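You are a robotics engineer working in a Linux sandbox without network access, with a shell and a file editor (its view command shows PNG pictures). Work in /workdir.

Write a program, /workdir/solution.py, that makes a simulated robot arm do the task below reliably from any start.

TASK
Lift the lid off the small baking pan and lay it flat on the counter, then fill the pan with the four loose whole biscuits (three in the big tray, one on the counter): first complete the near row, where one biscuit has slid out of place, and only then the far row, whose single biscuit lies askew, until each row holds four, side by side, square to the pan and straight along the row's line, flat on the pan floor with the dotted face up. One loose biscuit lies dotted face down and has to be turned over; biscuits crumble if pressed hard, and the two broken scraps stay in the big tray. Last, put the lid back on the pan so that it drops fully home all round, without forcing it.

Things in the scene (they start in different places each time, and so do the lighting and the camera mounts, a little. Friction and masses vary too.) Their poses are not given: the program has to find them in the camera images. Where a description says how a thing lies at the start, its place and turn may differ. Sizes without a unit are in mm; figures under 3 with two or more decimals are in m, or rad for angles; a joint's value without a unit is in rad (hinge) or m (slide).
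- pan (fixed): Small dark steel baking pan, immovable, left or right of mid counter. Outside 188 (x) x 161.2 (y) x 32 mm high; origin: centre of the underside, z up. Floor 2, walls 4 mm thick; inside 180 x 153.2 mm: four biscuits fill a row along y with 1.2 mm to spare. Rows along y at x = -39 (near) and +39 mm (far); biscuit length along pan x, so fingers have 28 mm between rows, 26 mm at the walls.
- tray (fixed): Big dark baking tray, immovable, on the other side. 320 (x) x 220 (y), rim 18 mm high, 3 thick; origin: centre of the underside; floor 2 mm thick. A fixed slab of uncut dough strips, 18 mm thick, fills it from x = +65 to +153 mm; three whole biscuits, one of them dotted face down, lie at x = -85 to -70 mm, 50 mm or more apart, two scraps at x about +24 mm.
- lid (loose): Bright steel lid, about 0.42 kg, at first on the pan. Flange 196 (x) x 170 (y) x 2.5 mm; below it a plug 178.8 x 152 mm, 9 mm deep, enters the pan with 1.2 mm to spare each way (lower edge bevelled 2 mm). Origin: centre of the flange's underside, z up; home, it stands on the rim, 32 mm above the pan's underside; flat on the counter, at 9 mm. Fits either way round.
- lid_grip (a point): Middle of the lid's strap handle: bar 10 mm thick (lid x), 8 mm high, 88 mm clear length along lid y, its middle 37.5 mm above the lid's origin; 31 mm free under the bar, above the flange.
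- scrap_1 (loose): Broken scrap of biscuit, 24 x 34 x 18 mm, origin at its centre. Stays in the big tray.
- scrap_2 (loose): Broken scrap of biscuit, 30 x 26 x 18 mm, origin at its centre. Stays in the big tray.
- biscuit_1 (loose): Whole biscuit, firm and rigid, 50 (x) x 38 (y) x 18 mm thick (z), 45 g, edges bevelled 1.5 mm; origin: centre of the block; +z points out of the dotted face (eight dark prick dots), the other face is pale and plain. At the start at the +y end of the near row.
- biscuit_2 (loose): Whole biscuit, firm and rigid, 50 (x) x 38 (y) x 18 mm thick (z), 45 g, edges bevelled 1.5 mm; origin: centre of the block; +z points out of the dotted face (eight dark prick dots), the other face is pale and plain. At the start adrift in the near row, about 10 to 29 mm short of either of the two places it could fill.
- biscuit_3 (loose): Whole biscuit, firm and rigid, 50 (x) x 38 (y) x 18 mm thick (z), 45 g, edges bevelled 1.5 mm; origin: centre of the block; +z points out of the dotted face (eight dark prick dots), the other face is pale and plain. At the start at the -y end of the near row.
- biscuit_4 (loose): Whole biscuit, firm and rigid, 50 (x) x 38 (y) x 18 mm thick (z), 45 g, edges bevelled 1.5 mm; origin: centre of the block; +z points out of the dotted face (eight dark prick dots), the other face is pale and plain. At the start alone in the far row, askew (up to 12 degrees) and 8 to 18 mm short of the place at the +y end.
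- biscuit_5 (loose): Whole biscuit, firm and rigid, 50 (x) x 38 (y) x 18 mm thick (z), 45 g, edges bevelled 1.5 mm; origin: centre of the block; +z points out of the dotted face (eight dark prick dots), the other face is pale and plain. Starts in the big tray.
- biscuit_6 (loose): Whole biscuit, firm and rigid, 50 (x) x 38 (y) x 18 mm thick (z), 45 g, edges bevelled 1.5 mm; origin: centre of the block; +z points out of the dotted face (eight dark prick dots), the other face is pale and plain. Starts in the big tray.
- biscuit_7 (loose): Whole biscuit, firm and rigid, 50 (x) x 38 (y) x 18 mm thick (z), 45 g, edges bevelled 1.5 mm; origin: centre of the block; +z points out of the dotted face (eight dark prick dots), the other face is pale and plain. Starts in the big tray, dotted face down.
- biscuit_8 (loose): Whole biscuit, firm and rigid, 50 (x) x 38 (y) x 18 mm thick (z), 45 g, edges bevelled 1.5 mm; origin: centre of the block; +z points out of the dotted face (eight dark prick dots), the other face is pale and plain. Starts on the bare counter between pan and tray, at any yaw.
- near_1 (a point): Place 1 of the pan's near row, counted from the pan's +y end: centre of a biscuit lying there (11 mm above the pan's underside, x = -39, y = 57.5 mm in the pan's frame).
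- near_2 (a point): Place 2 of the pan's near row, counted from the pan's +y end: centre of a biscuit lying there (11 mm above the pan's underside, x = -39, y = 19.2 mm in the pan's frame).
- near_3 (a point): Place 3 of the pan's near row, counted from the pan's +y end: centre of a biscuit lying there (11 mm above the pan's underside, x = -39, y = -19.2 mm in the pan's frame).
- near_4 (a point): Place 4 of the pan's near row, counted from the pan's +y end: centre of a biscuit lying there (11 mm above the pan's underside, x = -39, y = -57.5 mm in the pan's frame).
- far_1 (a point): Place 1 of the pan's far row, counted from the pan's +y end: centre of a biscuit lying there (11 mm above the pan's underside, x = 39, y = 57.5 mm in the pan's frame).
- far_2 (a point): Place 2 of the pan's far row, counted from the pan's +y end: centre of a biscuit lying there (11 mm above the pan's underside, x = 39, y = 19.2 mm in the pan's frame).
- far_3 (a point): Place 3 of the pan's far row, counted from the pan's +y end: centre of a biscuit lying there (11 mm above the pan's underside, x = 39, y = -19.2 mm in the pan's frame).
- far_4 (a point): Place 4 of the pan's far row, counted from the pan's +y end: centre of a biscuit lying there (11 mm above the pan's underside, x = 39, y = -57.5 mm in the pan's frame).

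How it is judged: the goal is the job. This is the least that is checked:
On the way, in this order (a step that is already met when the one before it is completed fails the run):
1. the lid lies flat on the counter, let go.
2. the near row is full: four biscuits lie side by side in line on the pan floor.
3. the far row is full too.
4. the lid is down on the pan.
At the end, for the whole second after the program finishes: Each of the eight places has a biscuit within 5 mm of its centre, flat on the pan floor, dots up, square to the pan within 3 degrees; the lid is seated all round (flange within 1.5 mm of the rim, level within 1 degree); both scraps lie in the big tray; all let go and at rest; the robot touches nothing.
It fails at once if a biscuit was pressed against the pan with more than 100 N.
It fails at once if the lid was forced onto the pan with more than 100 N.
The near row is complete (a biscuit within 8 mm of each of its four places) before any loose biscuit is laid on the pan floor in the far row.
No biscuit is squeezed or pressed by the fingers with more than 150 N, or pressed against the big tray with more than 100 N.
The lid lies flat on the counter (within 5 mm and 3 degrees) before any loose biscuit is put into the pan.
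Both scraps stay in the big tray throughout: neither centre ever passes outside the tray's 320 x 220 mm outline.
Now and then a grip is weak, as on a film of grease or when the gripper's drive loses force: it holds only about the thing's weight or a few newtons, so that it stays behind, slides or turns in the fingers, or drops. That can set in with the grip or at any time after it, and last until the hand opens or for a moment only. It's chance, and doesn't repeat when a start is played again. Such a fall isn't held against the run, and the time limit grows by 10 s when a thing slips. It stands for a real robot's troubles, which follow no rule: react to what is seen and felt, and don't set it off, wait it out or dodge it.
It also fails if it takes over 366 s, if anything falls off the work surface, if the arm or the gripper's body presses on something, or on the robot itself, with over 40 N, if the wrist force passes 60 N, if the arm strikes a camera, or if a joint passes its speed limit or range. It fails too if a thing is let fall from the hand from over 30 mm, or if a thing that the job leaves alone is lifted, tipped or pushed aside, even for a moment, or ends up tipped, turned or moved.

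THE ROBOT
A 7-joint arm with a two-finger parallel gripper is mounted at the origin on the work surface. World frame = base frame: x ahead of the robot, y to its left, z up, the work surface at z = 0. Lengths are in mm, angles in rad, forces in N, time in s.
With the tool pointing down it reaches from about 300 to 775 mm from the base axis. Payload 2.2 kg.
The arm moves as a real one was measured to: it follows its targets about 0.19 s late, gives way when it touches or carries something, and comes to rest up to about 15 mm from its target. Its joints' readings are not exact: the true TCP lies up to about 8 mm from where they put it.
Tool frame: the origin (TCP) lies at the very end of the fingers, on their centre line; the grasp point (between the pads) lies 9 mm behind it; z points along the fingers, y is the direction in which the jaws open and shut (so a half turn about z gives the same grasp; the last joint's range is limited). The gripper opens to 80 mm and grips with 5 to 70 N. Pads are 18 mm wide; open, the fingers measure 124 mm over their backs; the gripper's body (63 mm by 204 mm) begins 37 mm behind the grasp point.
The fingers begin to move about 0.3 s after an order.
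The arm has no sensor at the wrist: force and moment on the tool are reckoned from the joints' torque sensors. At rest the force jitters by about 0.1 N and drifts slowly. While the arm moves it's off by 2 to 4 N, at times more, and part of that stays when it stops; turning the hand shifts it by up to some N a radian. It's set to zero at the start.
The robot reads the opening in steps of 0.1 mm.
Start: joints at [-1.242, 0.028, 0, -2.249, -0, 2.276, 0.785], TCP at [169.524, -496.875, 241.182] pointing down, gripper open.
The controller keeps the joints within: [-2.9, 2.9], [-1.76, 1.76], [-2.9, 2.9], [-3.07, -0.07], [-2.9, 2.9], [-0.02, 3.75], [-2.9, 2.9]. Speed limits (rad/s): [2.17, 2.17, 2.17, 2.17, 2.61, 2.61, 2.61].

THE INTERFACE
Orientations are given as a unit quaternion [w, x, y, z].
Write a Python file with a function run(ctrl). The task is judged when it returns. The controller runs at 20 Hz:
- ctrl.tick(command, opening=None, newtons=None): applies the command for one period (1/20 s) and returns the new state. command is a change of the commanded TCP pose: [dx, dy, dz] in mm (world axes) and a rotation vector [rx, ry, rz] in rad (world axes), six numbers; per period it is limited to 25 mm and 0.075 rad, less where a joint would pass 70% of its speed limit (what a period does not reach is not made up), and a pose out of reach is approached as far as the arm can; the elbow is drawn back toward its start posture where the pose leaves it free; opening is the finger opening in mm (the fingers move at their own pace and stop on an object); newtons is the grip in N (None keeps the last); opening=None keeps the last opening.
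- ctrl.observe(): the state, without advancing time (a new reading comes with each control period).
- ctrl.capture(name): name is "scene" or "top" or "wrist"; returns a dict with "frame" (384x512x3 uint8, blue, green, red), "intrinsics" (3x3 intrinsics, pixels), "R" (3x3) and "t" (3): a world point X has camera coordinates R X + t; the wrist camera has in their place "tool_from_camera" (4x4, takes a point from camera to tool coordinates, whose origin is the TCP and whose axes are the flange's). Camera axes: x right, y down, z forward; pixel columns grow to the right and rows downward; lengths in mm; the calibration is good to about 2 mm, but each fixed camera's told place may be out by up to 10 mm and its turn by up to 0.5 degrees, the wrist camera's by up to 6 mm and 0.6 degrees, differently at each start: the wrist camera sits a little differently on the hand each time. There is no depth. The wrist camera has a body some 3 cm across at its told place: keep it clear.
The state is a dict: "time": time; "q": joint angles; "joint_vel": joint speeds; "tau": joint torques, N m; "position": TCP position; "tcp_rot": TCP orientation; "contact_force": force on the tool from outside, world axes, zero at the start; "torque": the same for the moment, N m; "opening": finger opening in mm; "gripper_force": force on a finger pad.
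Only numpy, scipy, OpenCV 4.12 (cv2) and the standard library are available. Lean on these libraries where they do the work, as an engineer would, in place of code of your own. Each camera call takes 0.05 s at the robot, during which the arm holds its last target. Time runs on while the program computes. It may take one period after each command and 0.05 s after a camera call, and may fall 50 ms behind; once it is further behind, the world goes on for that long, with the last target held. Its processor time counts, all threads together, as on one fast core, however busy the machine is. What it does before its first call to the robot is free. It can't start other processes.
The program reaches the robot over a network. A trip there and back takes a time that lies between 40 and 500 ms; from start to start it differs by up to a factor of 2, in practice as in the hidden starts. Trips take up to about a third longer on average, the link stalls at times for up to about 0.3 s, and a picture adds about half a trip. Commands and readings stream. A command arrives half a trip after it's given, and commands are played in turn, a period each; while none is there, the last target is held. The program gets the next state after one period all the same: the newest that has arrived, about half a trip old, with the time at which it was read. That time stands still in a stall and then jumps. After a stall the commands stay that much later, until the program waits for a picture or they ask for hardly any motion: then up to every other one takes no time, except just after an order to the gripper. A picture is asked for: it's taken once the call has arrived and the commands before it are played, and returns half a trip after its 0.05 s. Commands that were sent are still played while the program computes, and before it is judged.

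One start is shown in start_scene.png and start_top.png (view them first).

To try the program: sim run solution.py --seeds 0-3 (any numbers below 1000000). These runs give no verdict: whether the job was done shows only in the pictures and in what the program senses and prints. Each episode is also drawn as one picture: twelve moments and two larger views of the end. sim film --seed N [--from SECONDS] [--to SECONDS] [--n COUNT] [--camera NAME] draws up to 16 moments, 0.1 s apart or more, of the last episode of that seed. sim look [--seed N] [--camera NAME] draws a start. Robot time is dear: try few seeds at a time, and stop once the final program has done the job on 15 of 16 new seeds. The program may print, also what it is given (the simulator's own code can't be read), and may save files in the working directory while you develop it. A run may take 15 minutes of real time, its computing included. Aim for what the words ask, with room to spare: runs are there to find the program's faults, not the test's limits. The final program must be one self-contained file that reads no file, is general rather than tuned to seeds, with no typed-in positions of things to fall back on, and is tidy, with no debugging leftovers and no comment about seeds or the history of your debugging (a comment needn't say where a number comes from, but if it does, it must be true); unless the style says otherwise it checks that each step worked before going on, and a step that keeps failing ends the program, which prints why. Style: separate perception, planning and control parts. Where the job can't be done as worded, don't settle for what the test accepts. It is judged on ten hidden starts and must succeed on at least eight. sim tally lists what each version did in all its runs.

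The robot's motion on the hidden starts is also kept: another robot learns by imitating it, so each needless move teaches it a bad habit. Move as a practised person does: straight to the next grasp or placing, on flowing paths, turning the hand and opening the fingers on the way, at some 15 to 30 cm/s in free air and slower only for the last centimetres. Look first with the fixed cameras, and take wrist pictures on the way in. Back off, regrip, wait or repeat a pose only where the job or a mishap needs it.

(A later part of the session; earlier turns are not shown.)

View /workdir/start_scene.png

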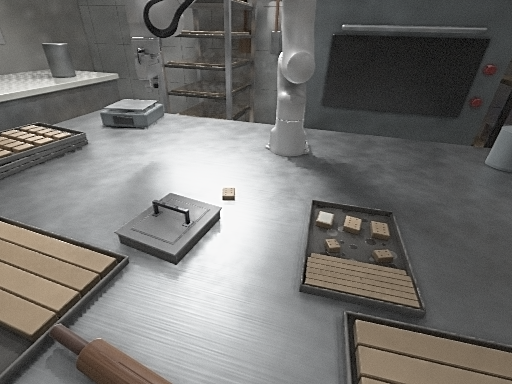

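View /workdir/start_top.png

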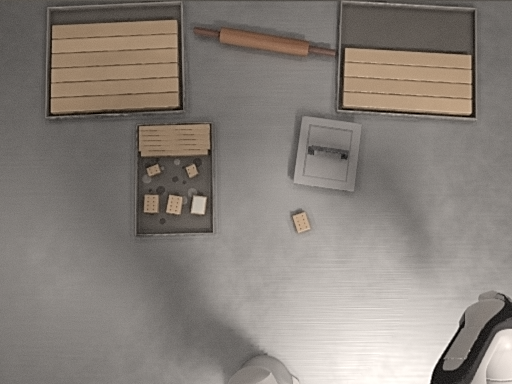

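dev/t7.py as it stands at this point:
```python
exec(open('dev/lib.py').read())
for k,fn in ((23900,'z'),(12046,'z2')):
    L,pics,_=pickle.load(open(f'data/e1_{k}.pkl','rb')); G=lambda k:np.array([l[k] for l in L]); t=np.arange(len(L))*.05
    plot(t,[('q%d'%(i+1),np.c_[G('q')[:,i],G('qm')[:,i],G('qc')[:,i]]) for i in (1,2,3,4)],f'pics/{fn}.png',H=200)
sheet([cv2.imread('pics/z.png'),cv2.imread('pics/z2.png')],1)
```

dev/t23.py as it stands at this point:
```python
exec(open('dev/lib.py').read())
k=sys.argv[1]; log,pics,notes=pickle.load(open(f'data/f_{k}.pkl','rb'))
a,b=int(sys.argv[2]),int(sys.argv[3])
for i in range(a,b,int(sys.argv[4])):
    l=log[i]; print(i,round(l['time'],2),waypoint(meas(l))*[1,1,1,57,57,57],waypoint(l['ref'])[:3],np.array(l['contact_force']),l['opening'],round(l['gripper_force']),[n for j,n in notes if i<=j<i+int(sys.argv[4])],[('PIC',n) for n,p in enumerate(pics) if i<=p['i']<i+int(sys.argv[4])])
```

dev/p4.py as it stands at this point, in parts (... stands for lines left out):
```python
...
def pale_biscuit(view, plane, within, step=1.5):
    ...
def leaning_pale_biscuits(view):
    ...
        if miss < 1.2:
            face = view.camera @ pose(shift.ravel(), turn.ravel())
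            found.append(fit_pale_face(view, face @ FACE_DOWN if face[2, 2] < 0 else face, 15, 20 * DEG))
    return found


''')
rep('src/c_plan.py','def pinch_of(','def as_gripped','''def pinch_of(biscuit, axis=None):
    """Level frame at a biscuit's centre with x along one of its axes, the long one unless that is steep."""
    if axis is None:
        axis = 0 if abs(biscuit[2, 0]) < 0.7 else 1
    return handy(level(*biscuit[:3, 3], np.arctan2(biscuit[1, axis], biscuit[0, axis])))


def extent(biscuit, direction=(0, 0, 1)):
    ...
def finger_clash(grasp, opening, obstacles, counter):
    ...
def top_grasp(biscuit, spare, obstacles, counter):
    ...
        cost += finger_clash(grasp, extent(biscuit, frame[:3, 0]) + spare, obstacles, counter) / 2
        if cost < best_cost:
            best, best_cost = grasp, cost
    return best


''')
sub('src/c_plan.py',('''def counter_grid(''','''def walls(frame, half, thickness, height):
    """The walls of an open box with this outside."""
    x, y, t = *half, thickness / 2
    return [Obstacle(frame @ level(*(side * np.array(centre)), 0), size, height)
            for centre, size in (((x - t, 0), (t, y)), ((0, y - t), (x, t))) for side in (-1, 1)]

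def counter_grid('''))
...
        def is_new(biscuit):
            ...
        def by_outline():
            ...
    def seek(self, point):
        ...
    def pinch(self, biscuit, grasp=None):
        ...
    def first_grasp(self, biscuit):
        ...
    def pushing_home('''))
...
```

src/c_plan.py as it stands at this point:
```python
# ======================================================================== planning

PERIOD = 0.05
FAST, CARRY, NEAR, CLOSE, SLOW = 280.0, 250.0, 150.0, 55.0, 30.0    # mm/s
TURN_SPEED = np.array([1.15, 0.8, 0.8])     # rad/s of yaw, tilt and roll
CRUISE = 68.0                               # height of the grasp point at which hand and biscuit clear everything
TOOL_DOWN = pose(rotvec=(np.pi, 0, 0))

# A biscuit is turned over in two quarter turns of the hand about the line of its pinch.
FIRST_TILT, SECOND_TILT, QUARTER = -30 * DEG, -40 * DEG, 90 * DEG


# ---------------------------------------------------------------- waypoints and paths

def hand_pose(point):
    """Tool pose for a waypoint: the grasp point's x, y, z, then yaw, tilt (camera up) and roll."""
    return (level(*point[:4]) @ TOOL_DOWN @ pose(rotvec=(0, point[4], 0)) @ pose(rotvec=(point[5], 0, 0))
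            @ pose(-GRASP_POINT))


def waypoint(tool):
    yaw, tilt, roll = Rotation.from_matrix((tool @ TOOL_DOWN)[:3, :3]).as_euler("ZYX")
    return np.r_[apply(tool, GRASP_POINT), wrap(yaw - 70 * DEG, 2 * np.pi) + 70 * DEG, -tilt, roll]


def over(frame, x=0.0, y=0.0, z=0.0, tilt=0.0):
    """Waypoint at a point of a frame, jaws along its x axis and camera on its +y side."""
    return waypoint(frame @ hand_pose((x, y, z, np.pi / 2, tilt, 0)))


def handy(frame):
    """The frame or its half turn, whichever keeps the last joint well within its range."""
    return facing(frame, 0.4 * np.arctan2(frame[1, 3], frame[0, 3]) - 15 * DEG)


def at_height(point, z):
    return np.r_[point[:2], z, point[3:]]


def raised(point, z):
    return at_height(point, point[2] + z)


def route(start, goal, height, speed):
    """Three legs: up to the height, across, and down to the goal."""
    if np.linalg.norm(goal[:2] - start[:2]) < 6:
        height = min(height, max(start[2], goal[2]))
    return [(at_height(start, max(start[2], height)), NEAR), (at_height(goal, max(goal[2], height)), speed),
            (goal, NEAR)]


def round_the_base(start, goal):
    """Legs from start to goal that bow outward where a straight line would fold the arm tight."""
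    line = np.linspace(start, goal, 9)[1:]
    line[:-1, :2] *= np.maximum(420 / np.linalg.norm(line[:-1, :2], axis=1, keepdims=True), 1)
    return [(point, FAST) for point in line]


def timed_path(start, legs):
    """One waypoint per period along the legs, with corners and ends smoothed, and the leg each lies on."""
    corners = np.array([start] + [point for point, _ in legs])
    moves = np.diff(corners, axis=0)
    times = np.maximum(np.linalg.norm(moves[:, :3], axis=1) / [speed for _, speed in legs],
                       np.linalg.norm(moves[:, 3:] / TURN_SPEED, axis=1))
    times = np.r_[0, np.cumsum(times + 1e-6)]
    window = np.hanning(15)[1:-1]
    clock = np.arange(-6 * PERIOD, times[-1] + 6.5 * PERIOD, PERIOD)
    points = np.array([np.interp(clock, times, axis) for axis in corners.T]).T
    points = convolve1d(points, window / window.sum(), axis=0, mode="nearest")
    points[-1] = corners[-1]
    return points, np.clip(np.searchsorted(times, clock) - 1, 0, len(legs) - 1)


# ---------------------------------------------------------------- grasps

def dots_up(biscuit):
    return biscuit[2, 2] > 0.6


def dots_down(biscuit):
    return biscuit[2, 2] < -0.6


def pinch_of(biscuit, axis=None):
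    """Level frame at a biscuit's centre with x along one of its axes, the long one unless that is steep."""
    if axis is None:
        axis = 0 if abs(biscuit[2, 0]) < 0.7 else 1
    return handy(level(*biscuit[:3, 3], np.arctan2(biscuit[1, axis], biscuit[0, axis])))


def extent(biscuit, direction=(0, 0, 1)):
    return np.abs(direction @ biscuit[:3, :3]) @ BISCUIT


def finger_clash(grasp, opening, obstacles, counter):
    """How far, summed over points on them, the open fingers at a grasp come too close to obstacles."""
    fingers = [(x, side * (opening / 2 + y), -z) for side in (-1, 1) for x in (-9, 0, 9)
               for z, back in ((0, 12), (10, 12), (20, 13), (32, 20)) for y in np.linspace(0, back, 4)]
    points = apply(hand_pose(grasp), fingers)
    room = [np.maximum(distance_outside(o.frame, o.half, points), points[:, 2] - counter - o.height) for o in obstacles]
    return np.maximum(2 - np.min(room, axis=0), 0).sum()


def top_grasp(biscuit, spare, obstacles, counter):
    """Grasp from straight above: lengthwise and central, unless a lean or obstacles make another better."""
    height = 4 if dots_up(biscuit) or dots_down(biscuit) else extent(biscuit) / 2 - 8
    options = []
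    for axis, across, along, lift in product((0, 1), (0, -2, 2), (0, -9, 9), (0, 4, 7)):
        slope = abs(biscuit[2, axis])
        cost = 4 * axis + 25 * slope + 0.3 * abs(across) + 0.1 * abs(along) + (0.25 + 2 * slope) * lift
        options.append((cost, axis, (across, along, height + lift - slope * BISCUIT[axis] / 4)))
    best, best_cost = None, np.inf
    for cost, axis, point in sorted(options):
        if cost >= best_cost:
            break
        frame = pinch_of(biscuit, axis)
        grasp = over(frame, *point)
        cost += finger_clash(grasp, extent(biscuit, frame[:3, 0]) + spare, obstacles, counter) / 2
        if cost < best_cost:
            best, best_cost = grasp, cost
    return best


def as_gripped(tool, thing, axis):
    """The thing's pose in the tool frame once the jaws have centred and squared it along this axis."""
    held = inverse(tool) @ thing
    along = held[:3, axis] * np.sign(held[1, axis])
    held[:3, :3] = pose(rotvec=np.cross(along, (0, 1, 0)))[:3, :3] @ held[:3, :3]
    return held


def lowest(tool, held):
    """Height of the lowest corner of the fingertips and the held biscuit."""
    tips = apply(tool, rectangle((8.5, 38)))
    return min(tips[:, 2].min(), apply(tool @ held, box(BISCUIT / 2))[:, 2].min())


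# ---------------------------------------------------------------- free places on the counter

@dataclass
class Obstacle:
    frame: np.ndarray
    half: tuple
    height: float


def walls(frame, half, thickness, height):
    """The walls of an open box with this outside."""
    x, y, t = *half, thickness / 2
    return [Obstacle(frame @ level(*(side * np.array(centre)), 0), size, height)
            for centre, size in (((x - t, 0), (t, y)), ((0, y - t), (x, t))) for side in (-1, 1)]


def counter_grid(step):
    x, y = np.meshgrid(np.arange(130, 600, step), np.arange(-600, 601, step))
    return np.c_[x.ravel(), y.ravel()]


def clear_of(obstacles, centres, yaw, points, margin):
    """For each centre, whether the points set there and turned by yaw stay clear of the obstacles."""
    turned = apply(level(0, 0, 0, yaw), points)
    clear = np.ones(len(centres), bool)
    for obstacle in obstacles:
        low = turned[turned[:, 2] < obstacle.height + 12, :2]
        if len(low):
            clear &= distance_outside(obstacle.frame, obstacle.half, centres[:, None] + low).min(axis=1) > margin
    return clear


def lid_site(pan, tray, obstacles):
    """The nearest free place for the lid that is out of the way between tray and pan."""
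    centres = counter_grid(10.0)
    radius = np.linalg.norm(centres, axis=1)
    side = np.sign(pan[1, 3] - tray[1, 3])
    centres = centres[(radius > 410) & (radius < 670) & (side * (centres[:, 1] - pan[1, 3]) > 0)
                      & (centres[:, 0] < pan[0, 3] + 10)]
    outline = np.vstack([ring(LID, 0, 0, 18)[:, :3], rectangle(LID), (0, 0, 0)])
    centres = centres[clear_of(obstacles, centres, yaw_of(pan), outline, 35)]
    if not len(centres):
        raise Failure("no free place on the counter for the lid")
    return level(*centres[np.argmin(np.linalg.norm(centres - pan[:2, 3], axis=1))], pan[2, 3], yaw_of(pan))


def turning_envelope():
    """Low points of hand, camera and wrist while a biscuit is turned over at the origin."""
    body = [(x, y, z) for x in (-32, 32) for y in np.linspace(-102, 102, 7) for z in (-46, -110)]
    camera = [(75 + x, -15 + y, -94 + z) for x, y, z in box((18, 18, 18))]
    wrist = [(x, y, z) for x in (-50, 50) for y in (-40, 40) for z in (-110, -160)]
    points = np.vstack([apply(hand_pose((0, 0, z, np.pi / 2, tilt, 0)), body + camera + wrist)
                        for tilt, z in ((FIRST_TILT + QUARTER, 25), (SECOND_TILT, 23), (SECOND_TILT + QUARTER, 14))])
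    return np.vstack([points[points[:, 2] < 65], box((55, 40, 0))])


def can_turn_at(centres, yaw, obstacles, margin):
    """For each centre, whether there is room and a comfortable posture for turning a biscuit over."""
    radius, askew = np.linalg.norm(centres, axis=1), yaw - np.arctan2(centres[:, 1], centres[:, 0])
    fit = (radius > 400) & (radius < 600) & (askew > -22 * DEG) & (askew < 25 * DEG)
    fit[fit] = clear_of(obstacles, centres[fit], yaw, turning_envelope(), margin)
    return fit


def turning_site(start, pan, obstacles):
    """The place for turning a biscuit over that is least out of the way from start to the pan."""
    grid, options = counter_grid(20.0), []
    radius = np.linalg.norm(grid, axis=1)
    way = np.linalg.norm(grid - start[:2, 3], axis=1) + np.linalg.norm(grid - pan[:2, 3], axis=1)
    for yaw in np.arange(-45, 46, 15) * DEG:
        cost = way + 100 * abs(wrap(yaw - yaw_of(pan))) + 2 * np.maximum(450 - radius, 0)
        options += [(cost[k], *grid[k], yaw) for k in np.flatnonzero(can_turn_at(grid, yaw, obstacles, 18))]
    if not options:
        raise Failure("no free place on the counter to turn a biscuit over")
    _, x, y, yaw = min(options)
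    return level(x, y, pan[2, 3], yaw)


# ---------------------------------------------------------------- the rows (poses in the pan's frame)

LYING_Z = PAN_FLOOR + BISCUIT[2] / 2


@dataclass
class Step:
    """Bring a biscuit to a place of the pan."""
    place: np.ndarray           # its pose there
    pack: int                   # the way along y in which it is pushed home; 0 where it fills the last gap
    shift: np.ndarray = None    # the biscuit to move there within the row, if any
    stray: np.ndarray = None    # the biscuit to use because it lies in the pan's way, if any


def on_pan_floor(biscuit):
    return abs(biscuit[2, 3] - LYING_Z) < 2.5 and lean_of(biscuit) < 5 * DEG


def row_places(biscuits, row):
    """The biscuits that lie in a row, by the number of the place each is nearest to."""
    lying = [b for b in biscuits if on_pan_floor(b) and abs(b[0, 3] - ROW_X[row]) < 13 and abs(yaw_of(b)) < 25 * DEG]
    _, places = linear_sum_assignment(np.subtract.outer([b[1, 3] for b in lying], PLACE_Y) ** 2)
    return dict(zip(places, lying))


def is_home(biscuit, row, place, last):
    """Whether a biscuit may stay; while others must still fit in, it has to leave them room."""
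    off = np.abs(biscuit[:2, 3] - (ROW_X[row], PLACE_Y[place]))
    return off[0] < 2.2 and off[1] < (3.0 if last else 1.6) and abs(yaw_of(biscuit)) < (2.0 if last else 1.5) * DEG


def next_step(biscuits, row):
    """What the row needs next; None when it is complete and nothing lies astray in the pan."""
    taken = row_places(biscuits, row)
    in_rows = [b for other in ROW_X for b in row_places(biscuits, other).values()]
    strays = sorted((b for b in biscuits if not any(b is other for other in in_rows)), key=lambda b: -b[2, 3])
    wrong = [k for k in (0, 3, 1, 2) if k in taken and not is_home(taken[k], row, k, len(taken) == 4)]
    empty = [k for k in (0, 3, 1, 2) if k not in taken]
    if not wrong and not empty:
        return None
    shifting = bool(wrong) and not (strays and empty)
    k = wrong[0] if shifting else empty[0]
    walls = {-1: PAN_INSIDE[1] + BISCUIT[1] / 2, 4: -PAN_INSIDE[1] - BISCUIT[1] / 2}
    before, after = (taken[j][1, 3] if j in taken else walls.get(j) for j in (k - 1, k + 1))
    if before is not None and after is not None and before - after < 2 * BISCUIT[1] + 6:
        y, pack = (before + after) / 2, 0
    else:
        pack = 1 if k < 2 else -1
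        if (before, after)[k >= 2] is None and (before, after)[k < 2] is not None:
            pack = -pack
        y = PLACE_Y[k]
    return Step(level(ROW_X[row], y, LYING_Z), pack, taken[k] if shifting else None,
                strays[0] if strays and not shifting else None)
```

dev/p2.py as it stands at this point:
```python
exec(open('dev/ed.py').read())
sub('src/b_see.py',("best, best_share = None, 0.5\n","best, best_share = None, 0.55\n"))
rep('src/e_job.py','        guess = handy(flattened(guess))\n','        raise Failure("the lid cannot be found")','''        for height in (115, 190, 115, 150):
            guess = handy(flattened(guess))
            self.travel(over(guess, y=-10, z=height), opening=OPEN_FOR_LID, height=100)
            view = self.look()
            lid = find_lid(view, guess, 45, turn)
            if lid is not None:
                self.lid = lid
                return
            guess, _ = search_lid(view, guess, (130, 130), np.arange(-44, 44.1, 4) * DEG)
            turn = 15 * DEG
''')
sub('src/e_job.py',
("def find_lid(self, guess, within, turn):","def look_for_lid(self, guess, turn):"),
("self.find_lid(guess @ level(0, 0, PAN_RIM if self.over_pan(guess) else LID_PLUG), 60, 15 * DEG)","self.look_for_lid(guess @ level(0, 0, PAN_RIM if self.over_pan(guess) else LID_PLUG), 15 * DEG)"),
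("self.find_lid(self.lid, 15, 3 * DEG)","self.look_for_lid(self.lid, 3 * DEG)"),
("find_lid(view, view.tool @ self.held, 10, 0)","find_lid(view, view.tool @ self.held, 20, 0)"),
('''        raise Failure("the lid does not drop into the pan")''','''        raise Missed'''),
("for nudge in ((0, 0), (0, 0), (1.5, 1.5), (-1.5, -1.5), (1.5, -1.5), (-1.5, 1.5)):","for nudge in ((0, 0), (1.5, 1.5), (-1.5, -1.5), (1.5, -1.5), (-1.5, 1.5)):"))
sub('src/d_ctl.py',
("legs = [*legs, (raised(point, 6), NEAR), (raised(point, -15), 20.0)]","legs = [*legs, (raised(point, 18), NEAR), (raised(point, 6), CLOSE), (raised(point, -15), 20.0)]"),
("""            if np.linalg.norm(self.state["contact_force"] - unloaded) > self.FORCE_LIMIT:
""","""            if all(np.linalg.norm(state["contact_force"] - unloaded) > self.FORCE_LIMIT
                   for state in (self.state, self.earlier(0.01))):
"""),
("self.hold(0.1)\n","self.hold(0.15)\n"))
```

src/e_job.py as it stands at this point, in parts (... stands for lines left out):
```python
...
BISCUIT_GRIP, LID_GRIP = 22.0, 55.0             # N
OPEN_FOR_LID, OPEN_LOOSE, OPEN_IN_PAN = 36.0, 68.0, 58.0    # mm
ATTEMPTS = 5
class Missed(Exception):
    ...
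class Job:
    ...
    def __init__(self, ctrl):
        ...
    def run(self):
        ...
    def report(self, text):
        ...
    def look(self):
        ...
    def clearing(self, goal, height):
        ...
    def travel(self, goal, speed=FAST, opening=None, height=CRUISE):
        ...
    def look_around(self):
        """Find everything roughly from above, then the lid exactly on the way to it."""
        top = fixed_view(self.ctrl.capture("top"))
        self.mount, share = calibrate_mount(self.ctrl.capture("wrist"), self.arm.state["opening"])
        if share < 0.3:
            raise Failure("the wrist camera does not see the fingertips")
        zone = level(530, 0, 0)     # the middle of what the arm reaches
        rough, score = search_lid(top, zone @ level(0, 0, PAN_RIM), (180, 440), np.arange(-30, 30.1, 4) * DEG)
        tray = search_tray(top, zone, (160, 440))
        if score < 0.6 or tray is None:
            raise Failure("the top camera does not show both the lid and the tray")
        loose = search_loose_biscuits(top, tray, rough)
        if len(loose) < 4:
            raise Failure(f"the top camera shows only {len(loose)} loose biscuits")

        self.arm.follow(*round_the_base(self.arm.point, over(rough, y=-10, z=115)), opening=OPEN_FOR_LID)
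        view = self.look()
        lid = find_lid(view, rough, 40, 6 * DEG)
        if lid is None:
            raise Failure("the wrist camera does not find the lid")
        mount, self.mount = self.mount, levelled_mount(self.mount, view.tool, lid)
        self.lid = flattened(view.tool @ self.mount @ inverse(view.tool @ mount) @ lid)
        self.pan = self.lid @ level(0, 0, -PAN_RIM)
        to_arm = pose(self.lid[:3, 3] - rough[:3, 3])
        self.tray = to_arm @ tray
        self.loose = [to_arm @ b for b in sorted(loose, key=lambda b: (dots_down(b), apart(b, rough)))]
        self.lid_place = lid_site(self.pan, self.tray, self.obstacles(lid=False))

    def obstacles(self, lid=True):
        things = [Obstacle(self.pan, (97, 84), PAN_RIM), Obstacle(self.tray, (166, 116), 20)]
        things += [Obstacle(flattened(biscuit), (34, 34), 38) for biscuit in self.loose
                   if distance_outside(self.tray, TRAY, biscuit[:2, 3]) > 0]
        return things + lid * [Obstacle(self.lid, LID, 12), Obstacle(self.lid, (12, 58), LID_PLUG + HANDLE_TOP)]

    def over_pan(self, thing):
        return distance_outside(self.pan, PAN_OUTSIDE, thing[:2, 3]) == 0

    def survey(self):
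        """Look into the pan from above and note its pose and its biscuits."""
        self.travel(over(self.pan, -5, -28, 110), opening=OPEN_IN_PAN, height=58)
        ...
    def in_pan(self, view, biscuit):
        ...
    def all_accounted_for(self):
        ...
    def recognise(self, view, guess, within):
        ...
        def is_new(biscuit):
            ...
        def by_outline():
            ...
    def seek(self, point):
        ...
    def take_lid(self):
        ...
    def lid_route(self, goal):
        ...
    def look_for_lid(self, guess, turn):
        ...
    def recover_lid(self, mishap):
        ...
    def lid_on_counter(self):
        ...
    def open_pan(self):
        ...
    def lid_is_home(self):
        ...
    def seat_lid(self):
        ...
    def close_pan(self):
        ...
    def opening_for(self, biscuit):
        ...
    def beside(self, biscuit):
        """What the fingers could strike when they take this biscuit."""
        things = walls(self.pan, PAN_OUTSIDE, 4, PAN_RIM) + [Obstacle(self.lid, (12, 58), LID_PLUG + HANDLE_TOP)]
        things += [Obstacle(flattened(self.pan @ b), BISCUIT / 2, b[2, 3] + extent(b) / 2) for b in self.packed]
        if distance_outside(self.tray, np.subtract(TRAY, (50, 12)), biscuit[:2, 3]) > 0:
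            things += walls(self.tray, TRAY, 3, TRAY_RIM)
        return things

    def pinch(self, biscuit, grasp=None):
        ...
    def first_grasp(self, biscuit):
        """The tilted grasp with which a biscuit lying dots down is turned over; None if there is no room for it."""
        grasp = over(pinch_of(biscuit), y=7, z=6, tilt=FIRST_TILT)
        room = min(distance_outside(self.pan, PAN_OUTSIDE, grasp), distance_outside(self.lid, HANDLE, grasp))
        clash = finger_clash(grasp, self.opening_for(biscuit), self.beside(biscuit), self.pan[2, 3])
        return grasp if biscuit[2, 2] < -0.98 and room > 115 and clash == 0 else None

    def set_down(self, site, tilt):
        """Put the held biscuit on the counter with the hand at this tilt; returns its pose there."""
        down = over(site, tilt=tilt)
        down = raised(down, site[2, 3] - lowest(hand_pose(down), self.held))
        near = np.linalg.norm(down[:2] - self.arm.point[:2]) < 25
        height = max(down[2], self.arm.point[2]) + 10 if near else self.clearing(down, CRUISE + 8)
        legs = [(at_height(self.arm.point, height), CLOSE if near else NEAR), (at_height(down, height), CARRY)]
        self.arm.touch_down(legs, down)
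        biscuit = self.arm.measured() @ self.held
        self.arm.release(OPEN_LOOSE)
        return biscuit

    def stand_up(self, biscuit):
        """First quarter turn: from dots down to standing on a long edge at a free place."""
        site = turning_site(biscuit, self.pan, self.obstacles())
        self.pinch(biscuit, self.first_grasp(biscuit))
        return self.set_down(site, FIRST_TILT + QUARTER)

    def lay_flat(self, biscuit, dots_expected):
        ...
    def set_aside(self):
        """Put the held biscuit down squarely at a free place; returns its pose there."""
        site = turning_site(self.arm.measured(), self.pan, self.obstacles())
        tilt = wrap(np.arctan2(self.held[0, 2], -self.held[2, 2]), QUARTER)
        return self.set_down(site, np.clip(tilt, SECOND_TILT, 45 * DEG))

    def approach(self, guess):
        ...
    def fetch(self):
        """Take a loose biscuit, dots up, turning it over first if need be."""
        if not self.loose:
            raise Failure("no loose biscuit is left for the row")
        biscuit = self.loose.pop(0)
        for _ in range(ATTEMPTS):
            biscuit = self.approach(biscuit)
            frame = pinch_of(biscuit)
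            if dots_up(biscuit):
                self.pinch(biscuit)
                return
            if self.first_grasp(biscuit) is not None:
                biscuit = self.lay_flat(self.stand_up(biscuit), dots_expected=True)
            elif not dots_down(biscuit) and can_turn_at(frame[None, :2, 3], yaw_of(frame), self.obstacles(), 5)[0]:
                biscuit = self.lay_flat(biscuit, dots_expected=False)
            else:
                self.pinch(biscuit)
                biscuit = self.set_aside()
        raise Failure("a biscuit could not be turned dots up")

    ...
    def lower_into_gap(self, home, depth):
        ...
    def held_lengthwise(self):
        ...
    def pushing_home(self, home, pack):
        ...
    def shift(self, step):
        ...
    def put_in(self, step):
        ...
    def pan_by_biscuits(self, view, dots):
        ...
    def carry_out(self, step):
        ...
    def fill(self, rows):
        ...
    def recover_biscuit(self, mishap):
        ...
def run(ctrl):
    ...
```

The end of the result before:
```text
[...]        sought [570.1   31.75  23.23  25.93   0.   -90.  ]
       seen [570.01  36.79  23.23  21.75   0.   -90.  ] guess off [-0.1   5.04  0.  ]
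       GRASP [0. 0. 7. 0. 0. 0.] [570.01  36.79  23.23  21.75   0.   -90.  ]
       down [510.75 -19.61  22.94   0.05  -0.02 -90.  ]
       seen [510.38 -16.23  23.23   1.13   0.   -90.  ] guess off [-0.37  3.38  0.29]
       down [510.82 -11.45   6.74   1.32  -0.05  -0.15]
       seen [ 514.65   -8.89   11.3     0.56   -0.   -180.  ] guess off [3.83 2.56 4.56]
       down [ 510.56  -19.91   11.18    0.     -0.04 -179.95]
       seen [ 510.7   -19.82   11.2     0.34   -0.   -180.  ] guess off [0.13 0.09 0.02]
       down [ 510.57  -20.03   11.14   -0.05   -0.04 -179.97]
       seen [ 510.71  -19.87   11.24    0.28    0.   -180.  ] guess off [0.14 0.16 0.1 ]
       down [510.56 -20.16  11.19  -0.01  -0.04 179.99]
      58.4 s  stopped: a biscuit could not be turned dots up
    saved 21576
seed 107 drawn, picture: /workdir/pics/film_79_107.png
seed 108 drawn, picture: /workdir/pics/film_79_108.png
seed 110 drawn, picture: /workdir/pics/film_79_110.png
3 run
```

```bash
cd /workdir && python3 - <<'E'
exec(open('dev/lib.py').read())
ims=[]
for k,ts in ((5121,(26,29,37,93,95,103,108,110)),(21576,(26,28,38,45))):
    log,pics,notes=pickle.load(open(f'data/f_{k}.pkl','rb'))
    for t in ts:
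        p=[p for p in pics if p['after']['time']>t][0]; ims.append(p['frame']); print(k,round(p['after']['time'],1),waypoint(meas(p['after']))*[1,1,1,57,57,57])
sheet(ims,4)
for k,a,b in ((5121,30.5,33),(18160,117,119.2)):
    log,pics,notes=pickle.load(open(f'data/f_{k}.pkl','rb'))
    for l in log[::2]:
        if a<l['time']<b: print(round(l['time'],2),waypoint(meas(l))[:3],waypoint(l['ref'])[2].round(1),round(l['opening'],1),round(l['gripper_force'],1),np.array(l['contact_force']))
E
```

View /workdir/pics/z.png

```text
5121 26.9 [ 446.56 -312.2   114.1   102.57    0.11    0.1 ]
5121 35.5 [ 446.31 -311.91  113.7   102.55    0.11    0.07]
5121 37.6 [ 439.99 -253.86  128.62  102.58    0.16    0.02]
5121 93.7 [ 499.59 -264.82  129.06  102.46    0.19    0.01]
5121 95.6 [ 492.1  -145.92   68.72   98.26    0.09    0.03]
5121 110.1 [448.14 -58.54 129.55 102.46   0.09   0.04]
5121 110.1 [448.14 -58.54 129.55 102.46   0.09   0.04]
5121 110.1 [448.14 -58.54 129.55 102.46   0.09   0.04]
21576 26.8 [590.86  98.23 129.6   96.36  -0.01   0.  ]
21576 28.6 [569.94  32.71  78.68 115.43   0.11   0.  ]
21576 44.5 [510.76 -10.92  27.32  90.84  -0.04   0.01]
21576 49.7 [510.28 -20.01  31.74  89.51  -0.     0.02]
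30.51 [ 432.99 -249.38   86.93] 58.0 48.0 0.0 [-0.99 -2.69  1.49]
30.58 [ 434.1  -248.35   82.95] 50.6 48.0 0.0 [-2.7  -2.13  0.88]
30.71 [ 435.3  -247.33   73.77] 44.7 48.0 0.0 [-1.11 -2.32  1.14]
30.77 [ 435.31 -247.55   68.01] 39.8 48.0 0.0 [ 0.28 -2.89 -0.  ]
30.85 [ 435.06 -247.97   61.47] 36.1 48.0 0.0 [-1.18 -3.16  0.14]
30.99 [ 435.76 -246.38   50.58] 34.0 48.0 0.0 [-1.22 -1.56 -0.07]
31.1 [ 436.33 -245.26   44.02] 33.1 48.0 0.0 [-1.25 -0.72 -0.1 ]
31.2 [ 436.63 -245.4    42.12] 32.9 48.0 4.3 [-3.99  0.53  9.09]
31.3 [ 436.62 -245.44   42.02] 32.9 48.0 4.2 [-3.38  0.6   8.98]
31.38 [ 436.6  -245.45   41.95] 32.9 48.0 4.3 [-3.5   0.74  8.95]
31.5 [ 436.59 -245.46   41.91] 32.9 48.0 4.3 [-3.49  0.52  9.07]
31.58 [ 436.99 -245.1    41.38] 32.9 43.9 0.0 [-0.61 -0.64  1.34]
31.66 [ 436.73 -245.21   39.08] 32.9 37.4 22.3 [-0.28 -0.43  7.75]
31.8 [ 437.7  -245.46   38.54] 32.9 37.2 22.0 [-1.26 -0.35  4.04]
31.91 [ 437.49 -245.72   37.94] 33.0 38.0 3.3 [-0.38 -1.39  0.59]
31.99 [ 436.8  -246.08   36.51] 33.9 38.0 2.8 [-0.05 -1.36  0.76]
32.11 [ 436.02 -246.2    34.76] 37.4 38.0 2.8 [-0.05 -2.07  0.01]
32.21 [ 435.87 -246.21   34.32] 44.9 38.0 2.8 [-0.03 -2.23 -0.43]
32.31 [ 435.93 -246.25   34.32] 55.6 38.0 2.8 [-0.26 -2.01 -0.44]
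32.36 [ 436.02 -246.29   34.36] 66.4 38.0 2.8 [-0.42 -2.05 -0.75]
32.48 [ 437.1  -246.84   36.32] 74.2 38.0 2.8 [-0.07 -2.99 -2.58]
32.58 [ 437.23 -246.41   43.15] 78.1 37.7 2.8 [ 0.24 -1.71 -3.1 ]
32.69 [ 437.24 -245.71   55.61] 79.5 30.3 0.0 [-1.25 -3.86 -1.7 ]
32.81 [ 437.57 -242.15   69.25] 80.3 29.1 0.0 [-1.14 -3.32 -1.46]
32.91 [ 437.2  -235.29   76.85] 80.5 29.0 0.0 [-1.74 -4.61 -0.62]
32.98 [ 437.55 -228.63   79.97] 80.5 29.0 0.0 [-1.41 -3.92 -0.21]
117.08 [449.28  80.19  29.47] 28.6 68.0 0.0 [-0.08  4.6  -1.32]
117.19 [449.28  80.25  29.48] 26.7 68.0 0.0 [-0.16  4.74 -1.27]
117.29 [449.26  80.39  29.47] 23.6 68.1 0.0 [-0.12  4.43 -1.3 ]
117.39 [449.39  82.05  29.55] 20.4 68.1 0.0 [-0.66  4.06 -0.94]
117.48 [450.48  84.41  28.29] 18.0 68.1 0.0 [-0.96  4.68 -0.26]
117.59 [451.77  86.52  24.44] 16.9 68.2 0.0 [-0.39  4.3   0.4 ]
117.69 [452.14  87.47  20.51] 16.6 68.2 0.0 [0.39 4.97 2.12]
117.8 [452.12  87.62  17.59] 16.6 68.2 0.0 [0.   5.   2.33]
117.89 [452.15  87.24  16.5 ] 16.6 68.2 0.0 [-0.46  5.22  1.65]
117.98 [452.2   86.81  16.21] 16.6 65.4 0.0 [-0.76  4.69  1.49]
118.08 [452.24  86.62  16.19] 16.6 57.3 0.0 [-0.73  4.93  1.23]
118.19 [452.26  86.65  16.18] 16.6 49.8 22.0 [-1.05  4.78  1.75]
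118.27 [452.26  86.64  16.17] 16.6 49.8 22.0 [-1.61  4.82  2.69]
118.39 [452.34  86.68  16.18] 16.9 49.9 4.4 [-0.9   4.66  1.4 ]
118.49 [452.33  86.68  16.17] 18.9 49.9 3.5 [-0.84  4.67  1.67]
118.56 [452.33  86.68  16.15] 24.3 49.9 3.5 [-1.17  4.72  1.55]
118.68 [452.35  86.7   16.17] 33.8 49.9 3.5 [-1.26  4.51  0.93]
118.79 [453.08  87.01  18.48] 46.2 49.9 3.5 [-0.27  5.27 -0.66]
118.89 [452.43  87.61  25.74] 57.9 49.9 3.5 [-0.98  4.28 -1.42]
119.0 [452.58  87.83  39.08] 66.3 42.4 0.0 [-0.77  5.3  -2.17]
119.07 [453.27  86.3   48.39] 70.9 41.3 0.0 [-1.04  6.15  0.06]
119.19 [455.61  77.96  63.21] 71.9 41.1 0.0 [-1.41  7.04 -0.43]
```

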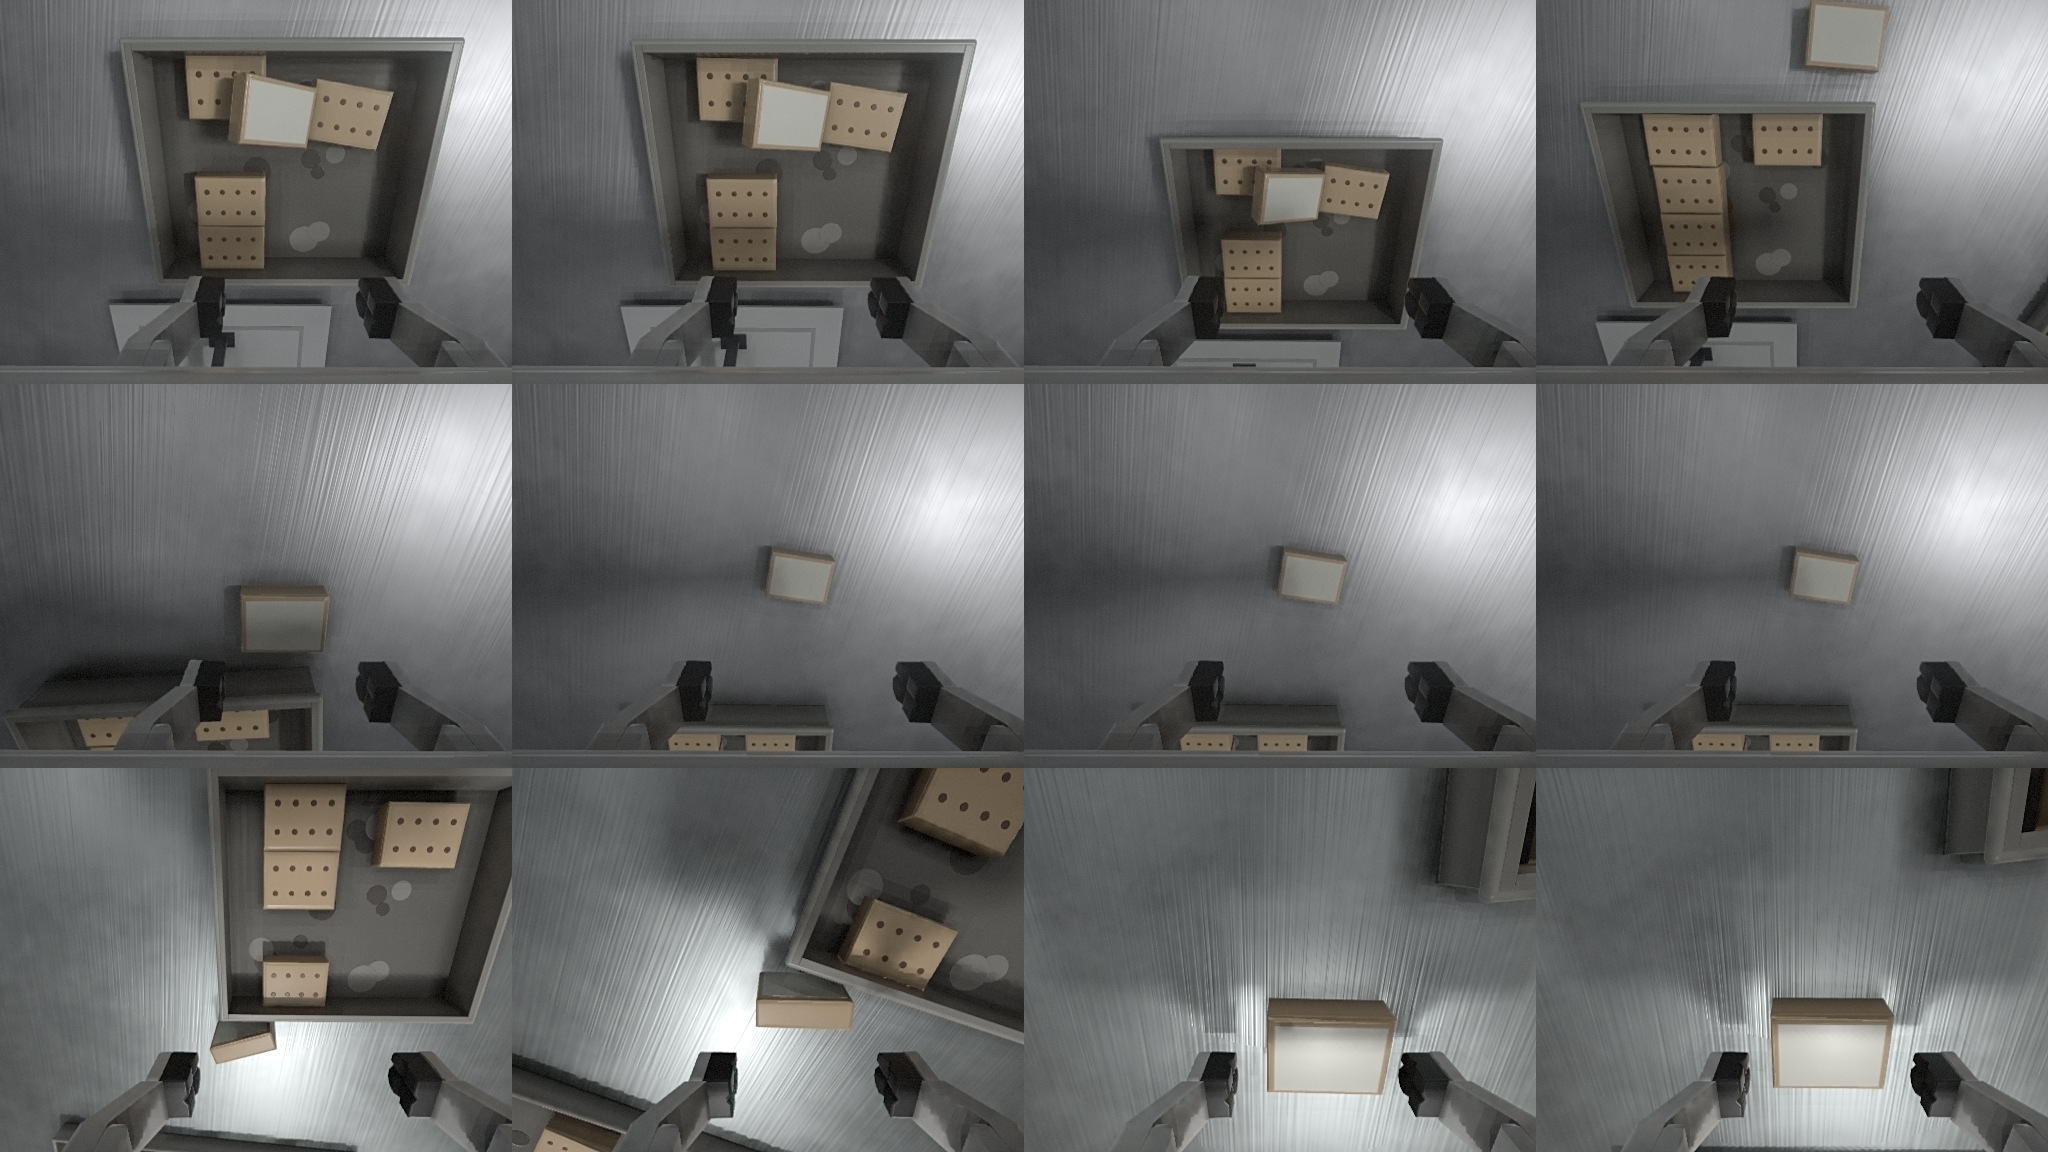

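```bash
cd /workdir && python3 - <<'E'
exec(open('dev/ed.py').read())
rep('src/c_plan.py','def turning_envelope','def can_turn_at','''def low_parts(tilt, z):
    """Low points of hand, camera and wrist when the hand, at this tilt, grasps at this height above the origin."""
    body = [(x, y, z) for x in (-32, 32) for y in np.linspace(-102, 102, 7) for z in (-46, -110)]
    camera = [(75 + x, -15 + y, -94 + z) for x, y, z in box((18, 18, 18))]
    wrist = [(x, y, z) for x in (-50, 50) for y in (-40, 40) for z in (-110, -160)]
    points = apply(hand_pose((0, 0, z, np.pi / 2, tilt, 0)), body + camera + wrist)
    return points[points[:, 2] < 65]


FIRST_GRASP_PARTS = low_parts(FIRST_TILT, 15)
TURNING_PARTS = np.vstack([FIRST_GRASP_PARTS, low_parts(FIRST_TILT + QUARTER, 25), low_parts(SECOND_TILT, 23),
                           low_parts(SECOND_TILT + QUARTER, 14), box((55, 40, 0))])


''')
sub('src/c_plan.py',("turning_envelope(), margin","TURNING_PARTS, margin"),("def low_parts(tilt, z):","def low_parts(tilt, height):"),("hand_pose((0, 0, z, np.pi / 2, tilt, 0))","hand_pose((0, 0, height, np.pi / 2, tilt, 0))"))
rep('src/e_job.py','        grasp = over(pinch_of(biscuit), y=7','    def set_down','''        frame = pinch_of(biscuit)
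        grasp = over(frame, y=7, z=6, tilt=FIRST_TILT)
        tall = [obstacle for obstacle in self.obstacles() if obstacle.height in (PAN_RIM, LID_PLUG + HANDLE_TOP)]
        room = clear_of(tall, frame[None, :2, 3], yaw_of(frame), FIRST_GRASP_PARTS, 8)[0] and not self.over_pan(frame)
        clash = finger_clash(grasp, self.opening_for(biscuit), self.beside(biscuit), self.pan[2, 3])
        return grasp if biscuit[2, 2] < -0.98 and room and clash == 0 else None

''')
sub('src/e_job.py',("        tall = [obstacle for obstacle in self.obstacles() if obstacle.height in (PAN_RIM, LID_PLUG + HANDLE_TOP)]\n",""),("clear_of(tall, frame[None, :2, 3], yaw_of(frame), FIRST_GRASP_PARTS, 8)[0] and not self.over_pan(frame)","clear_of(self.tall_things(), frame[None, :2, 3], yaw_of(frame), FIRST_GRASP_PARTS, 8)[0]"),
("walls(self.pan, PAN_OUTSIDE, 4, PAN_RIM) + [Obstacle(self.lid, (12, 58), LID_PLUG + HANDLE_TOP)]","walls(self.pan, PAN_OUTSIDE, 4, PAN_RIM) + self.tall_things()[1:]"),
("self.obstacles(lid=False))","self.obstacles())"))
rep('src/e_job.py','    def obstacles(','    def over_pan','''    def tall_things(self):
        """The pan and the lid's handle."""
        return [Obstacle(self.pan, (97, 84), PAN_RIM), Obstacle(self.lid, (12, 58), LID_PLUG + HANDLE_TOP)]

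    def obstacles(self):
        biscuits = [Obstacle(flattened(biscuit), (34, 34), 38) for biscuit in self.loose
                    if distance_outside(self.tray, TRAY, biscuit[:2, 3]) > 0]
        return self.tall_things() + biscuits + [Obstacle(self.tray, (166, 116), 20), Obstacle(self.lid, LID, 12)]

''')
exec(open('dev/lib.py').read())
print(FIRST_GRASP_PARTS[FIRST_GRASP_PARTS[:,2]<46])
log,pics,notes=pickle.load(open(f'data/f_5121.pkl','rb'))
p=[p for p in pics if p['after']['time']>97][0]; print(p['after']['time'],waypoint(meas(p['after'])))
mount,_=calibrate_mount(pics[1],80.0); v=wrist_view(p,meas(p['after']),mount,p['after']['opening'])
print(pale_biscuit(v,level(450.9,-60,21.8),28),leaning_pale_biscuits(v))
sheet([p['frame'],cv2.cvtColor(np.clip(v.warmth*2000+v.hidden*60,0,255).astype(np.uint8),cv2.COLOR_GRAY2BGR)],2)
E
cat dev/t16.py
```

View /workdir/pics/z.png

```text
[[-102.     46.21   31.04]
 [ -68.     46.21   31.04]
 [ -34.     46.21   31.04]
 [   0.     46.21   31.04]
 [  34.     46.21   31.04]
 [  68.     46.21   31.04]
 [ 102.     46.21   31.04]
 [   3.    114.04   26.52]
 [   3.     82.86   44.52]
 [ -33.     82.86   44.52]
 [ -33.    114.04   26.52]]
102.3583 [449.35 -59.51  32.07   1.83  -0.53   0.  ]
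None []
exec(open('dev/lib.py').read())
S=[];T=[]
for f in sorted(glob.glob('data/start_*.pkl')):
    d=pickle.load(open(f,'rb')); t=time.process_time(); M,sh=calibrate_mount(d['wrist'],80.47); t=time.process_time()-t; S.append(sh); T.append(twist(M,d['wrist']['tool_from_camera'])*[1,1,1,57,57,57])
print(np.sort(S),t,np.mean(T,0),np.std(T,0),np.abs(T).max(0))
rng=np.random.default_rng(0); bad=0; n=0; W=[]
while n<1500:
    s=rng.choice([-1,1]); pan=level(rng.uniform(415,625),s*rng.uniform(115,360),0,rng.uniform(-18,18)*DEG); tray=level(rng.uniform(435,585),-s*rng.uniform(125,375),0,rng.uniform(-9,9)*DEG)
    if abs(pan[1,3]-tray[1,3])<330: continue
    n+=1; j=Job.__new__(Job); j.pan,j.tray,j.lid,j.loose=pan,tray,pan,[level(rng.uniform(420,570),(pan[1,3]+tray[1,3])/2,9)]
    try:
        j.lid=lid_site(pan,tray,j.obstacles(False)); j.loose=[]; site=turning_site(tray@level(-78,0,0),pan,j.obstacles()); W.append(np.r_[j.lid[:2,3],site[:2,3],apart(j.lid,pan)])
    except Failure as e: bad+=1; print(e,show(pan),show(tray))
print(bad,np.min(W,0),np.max(W,0))
```

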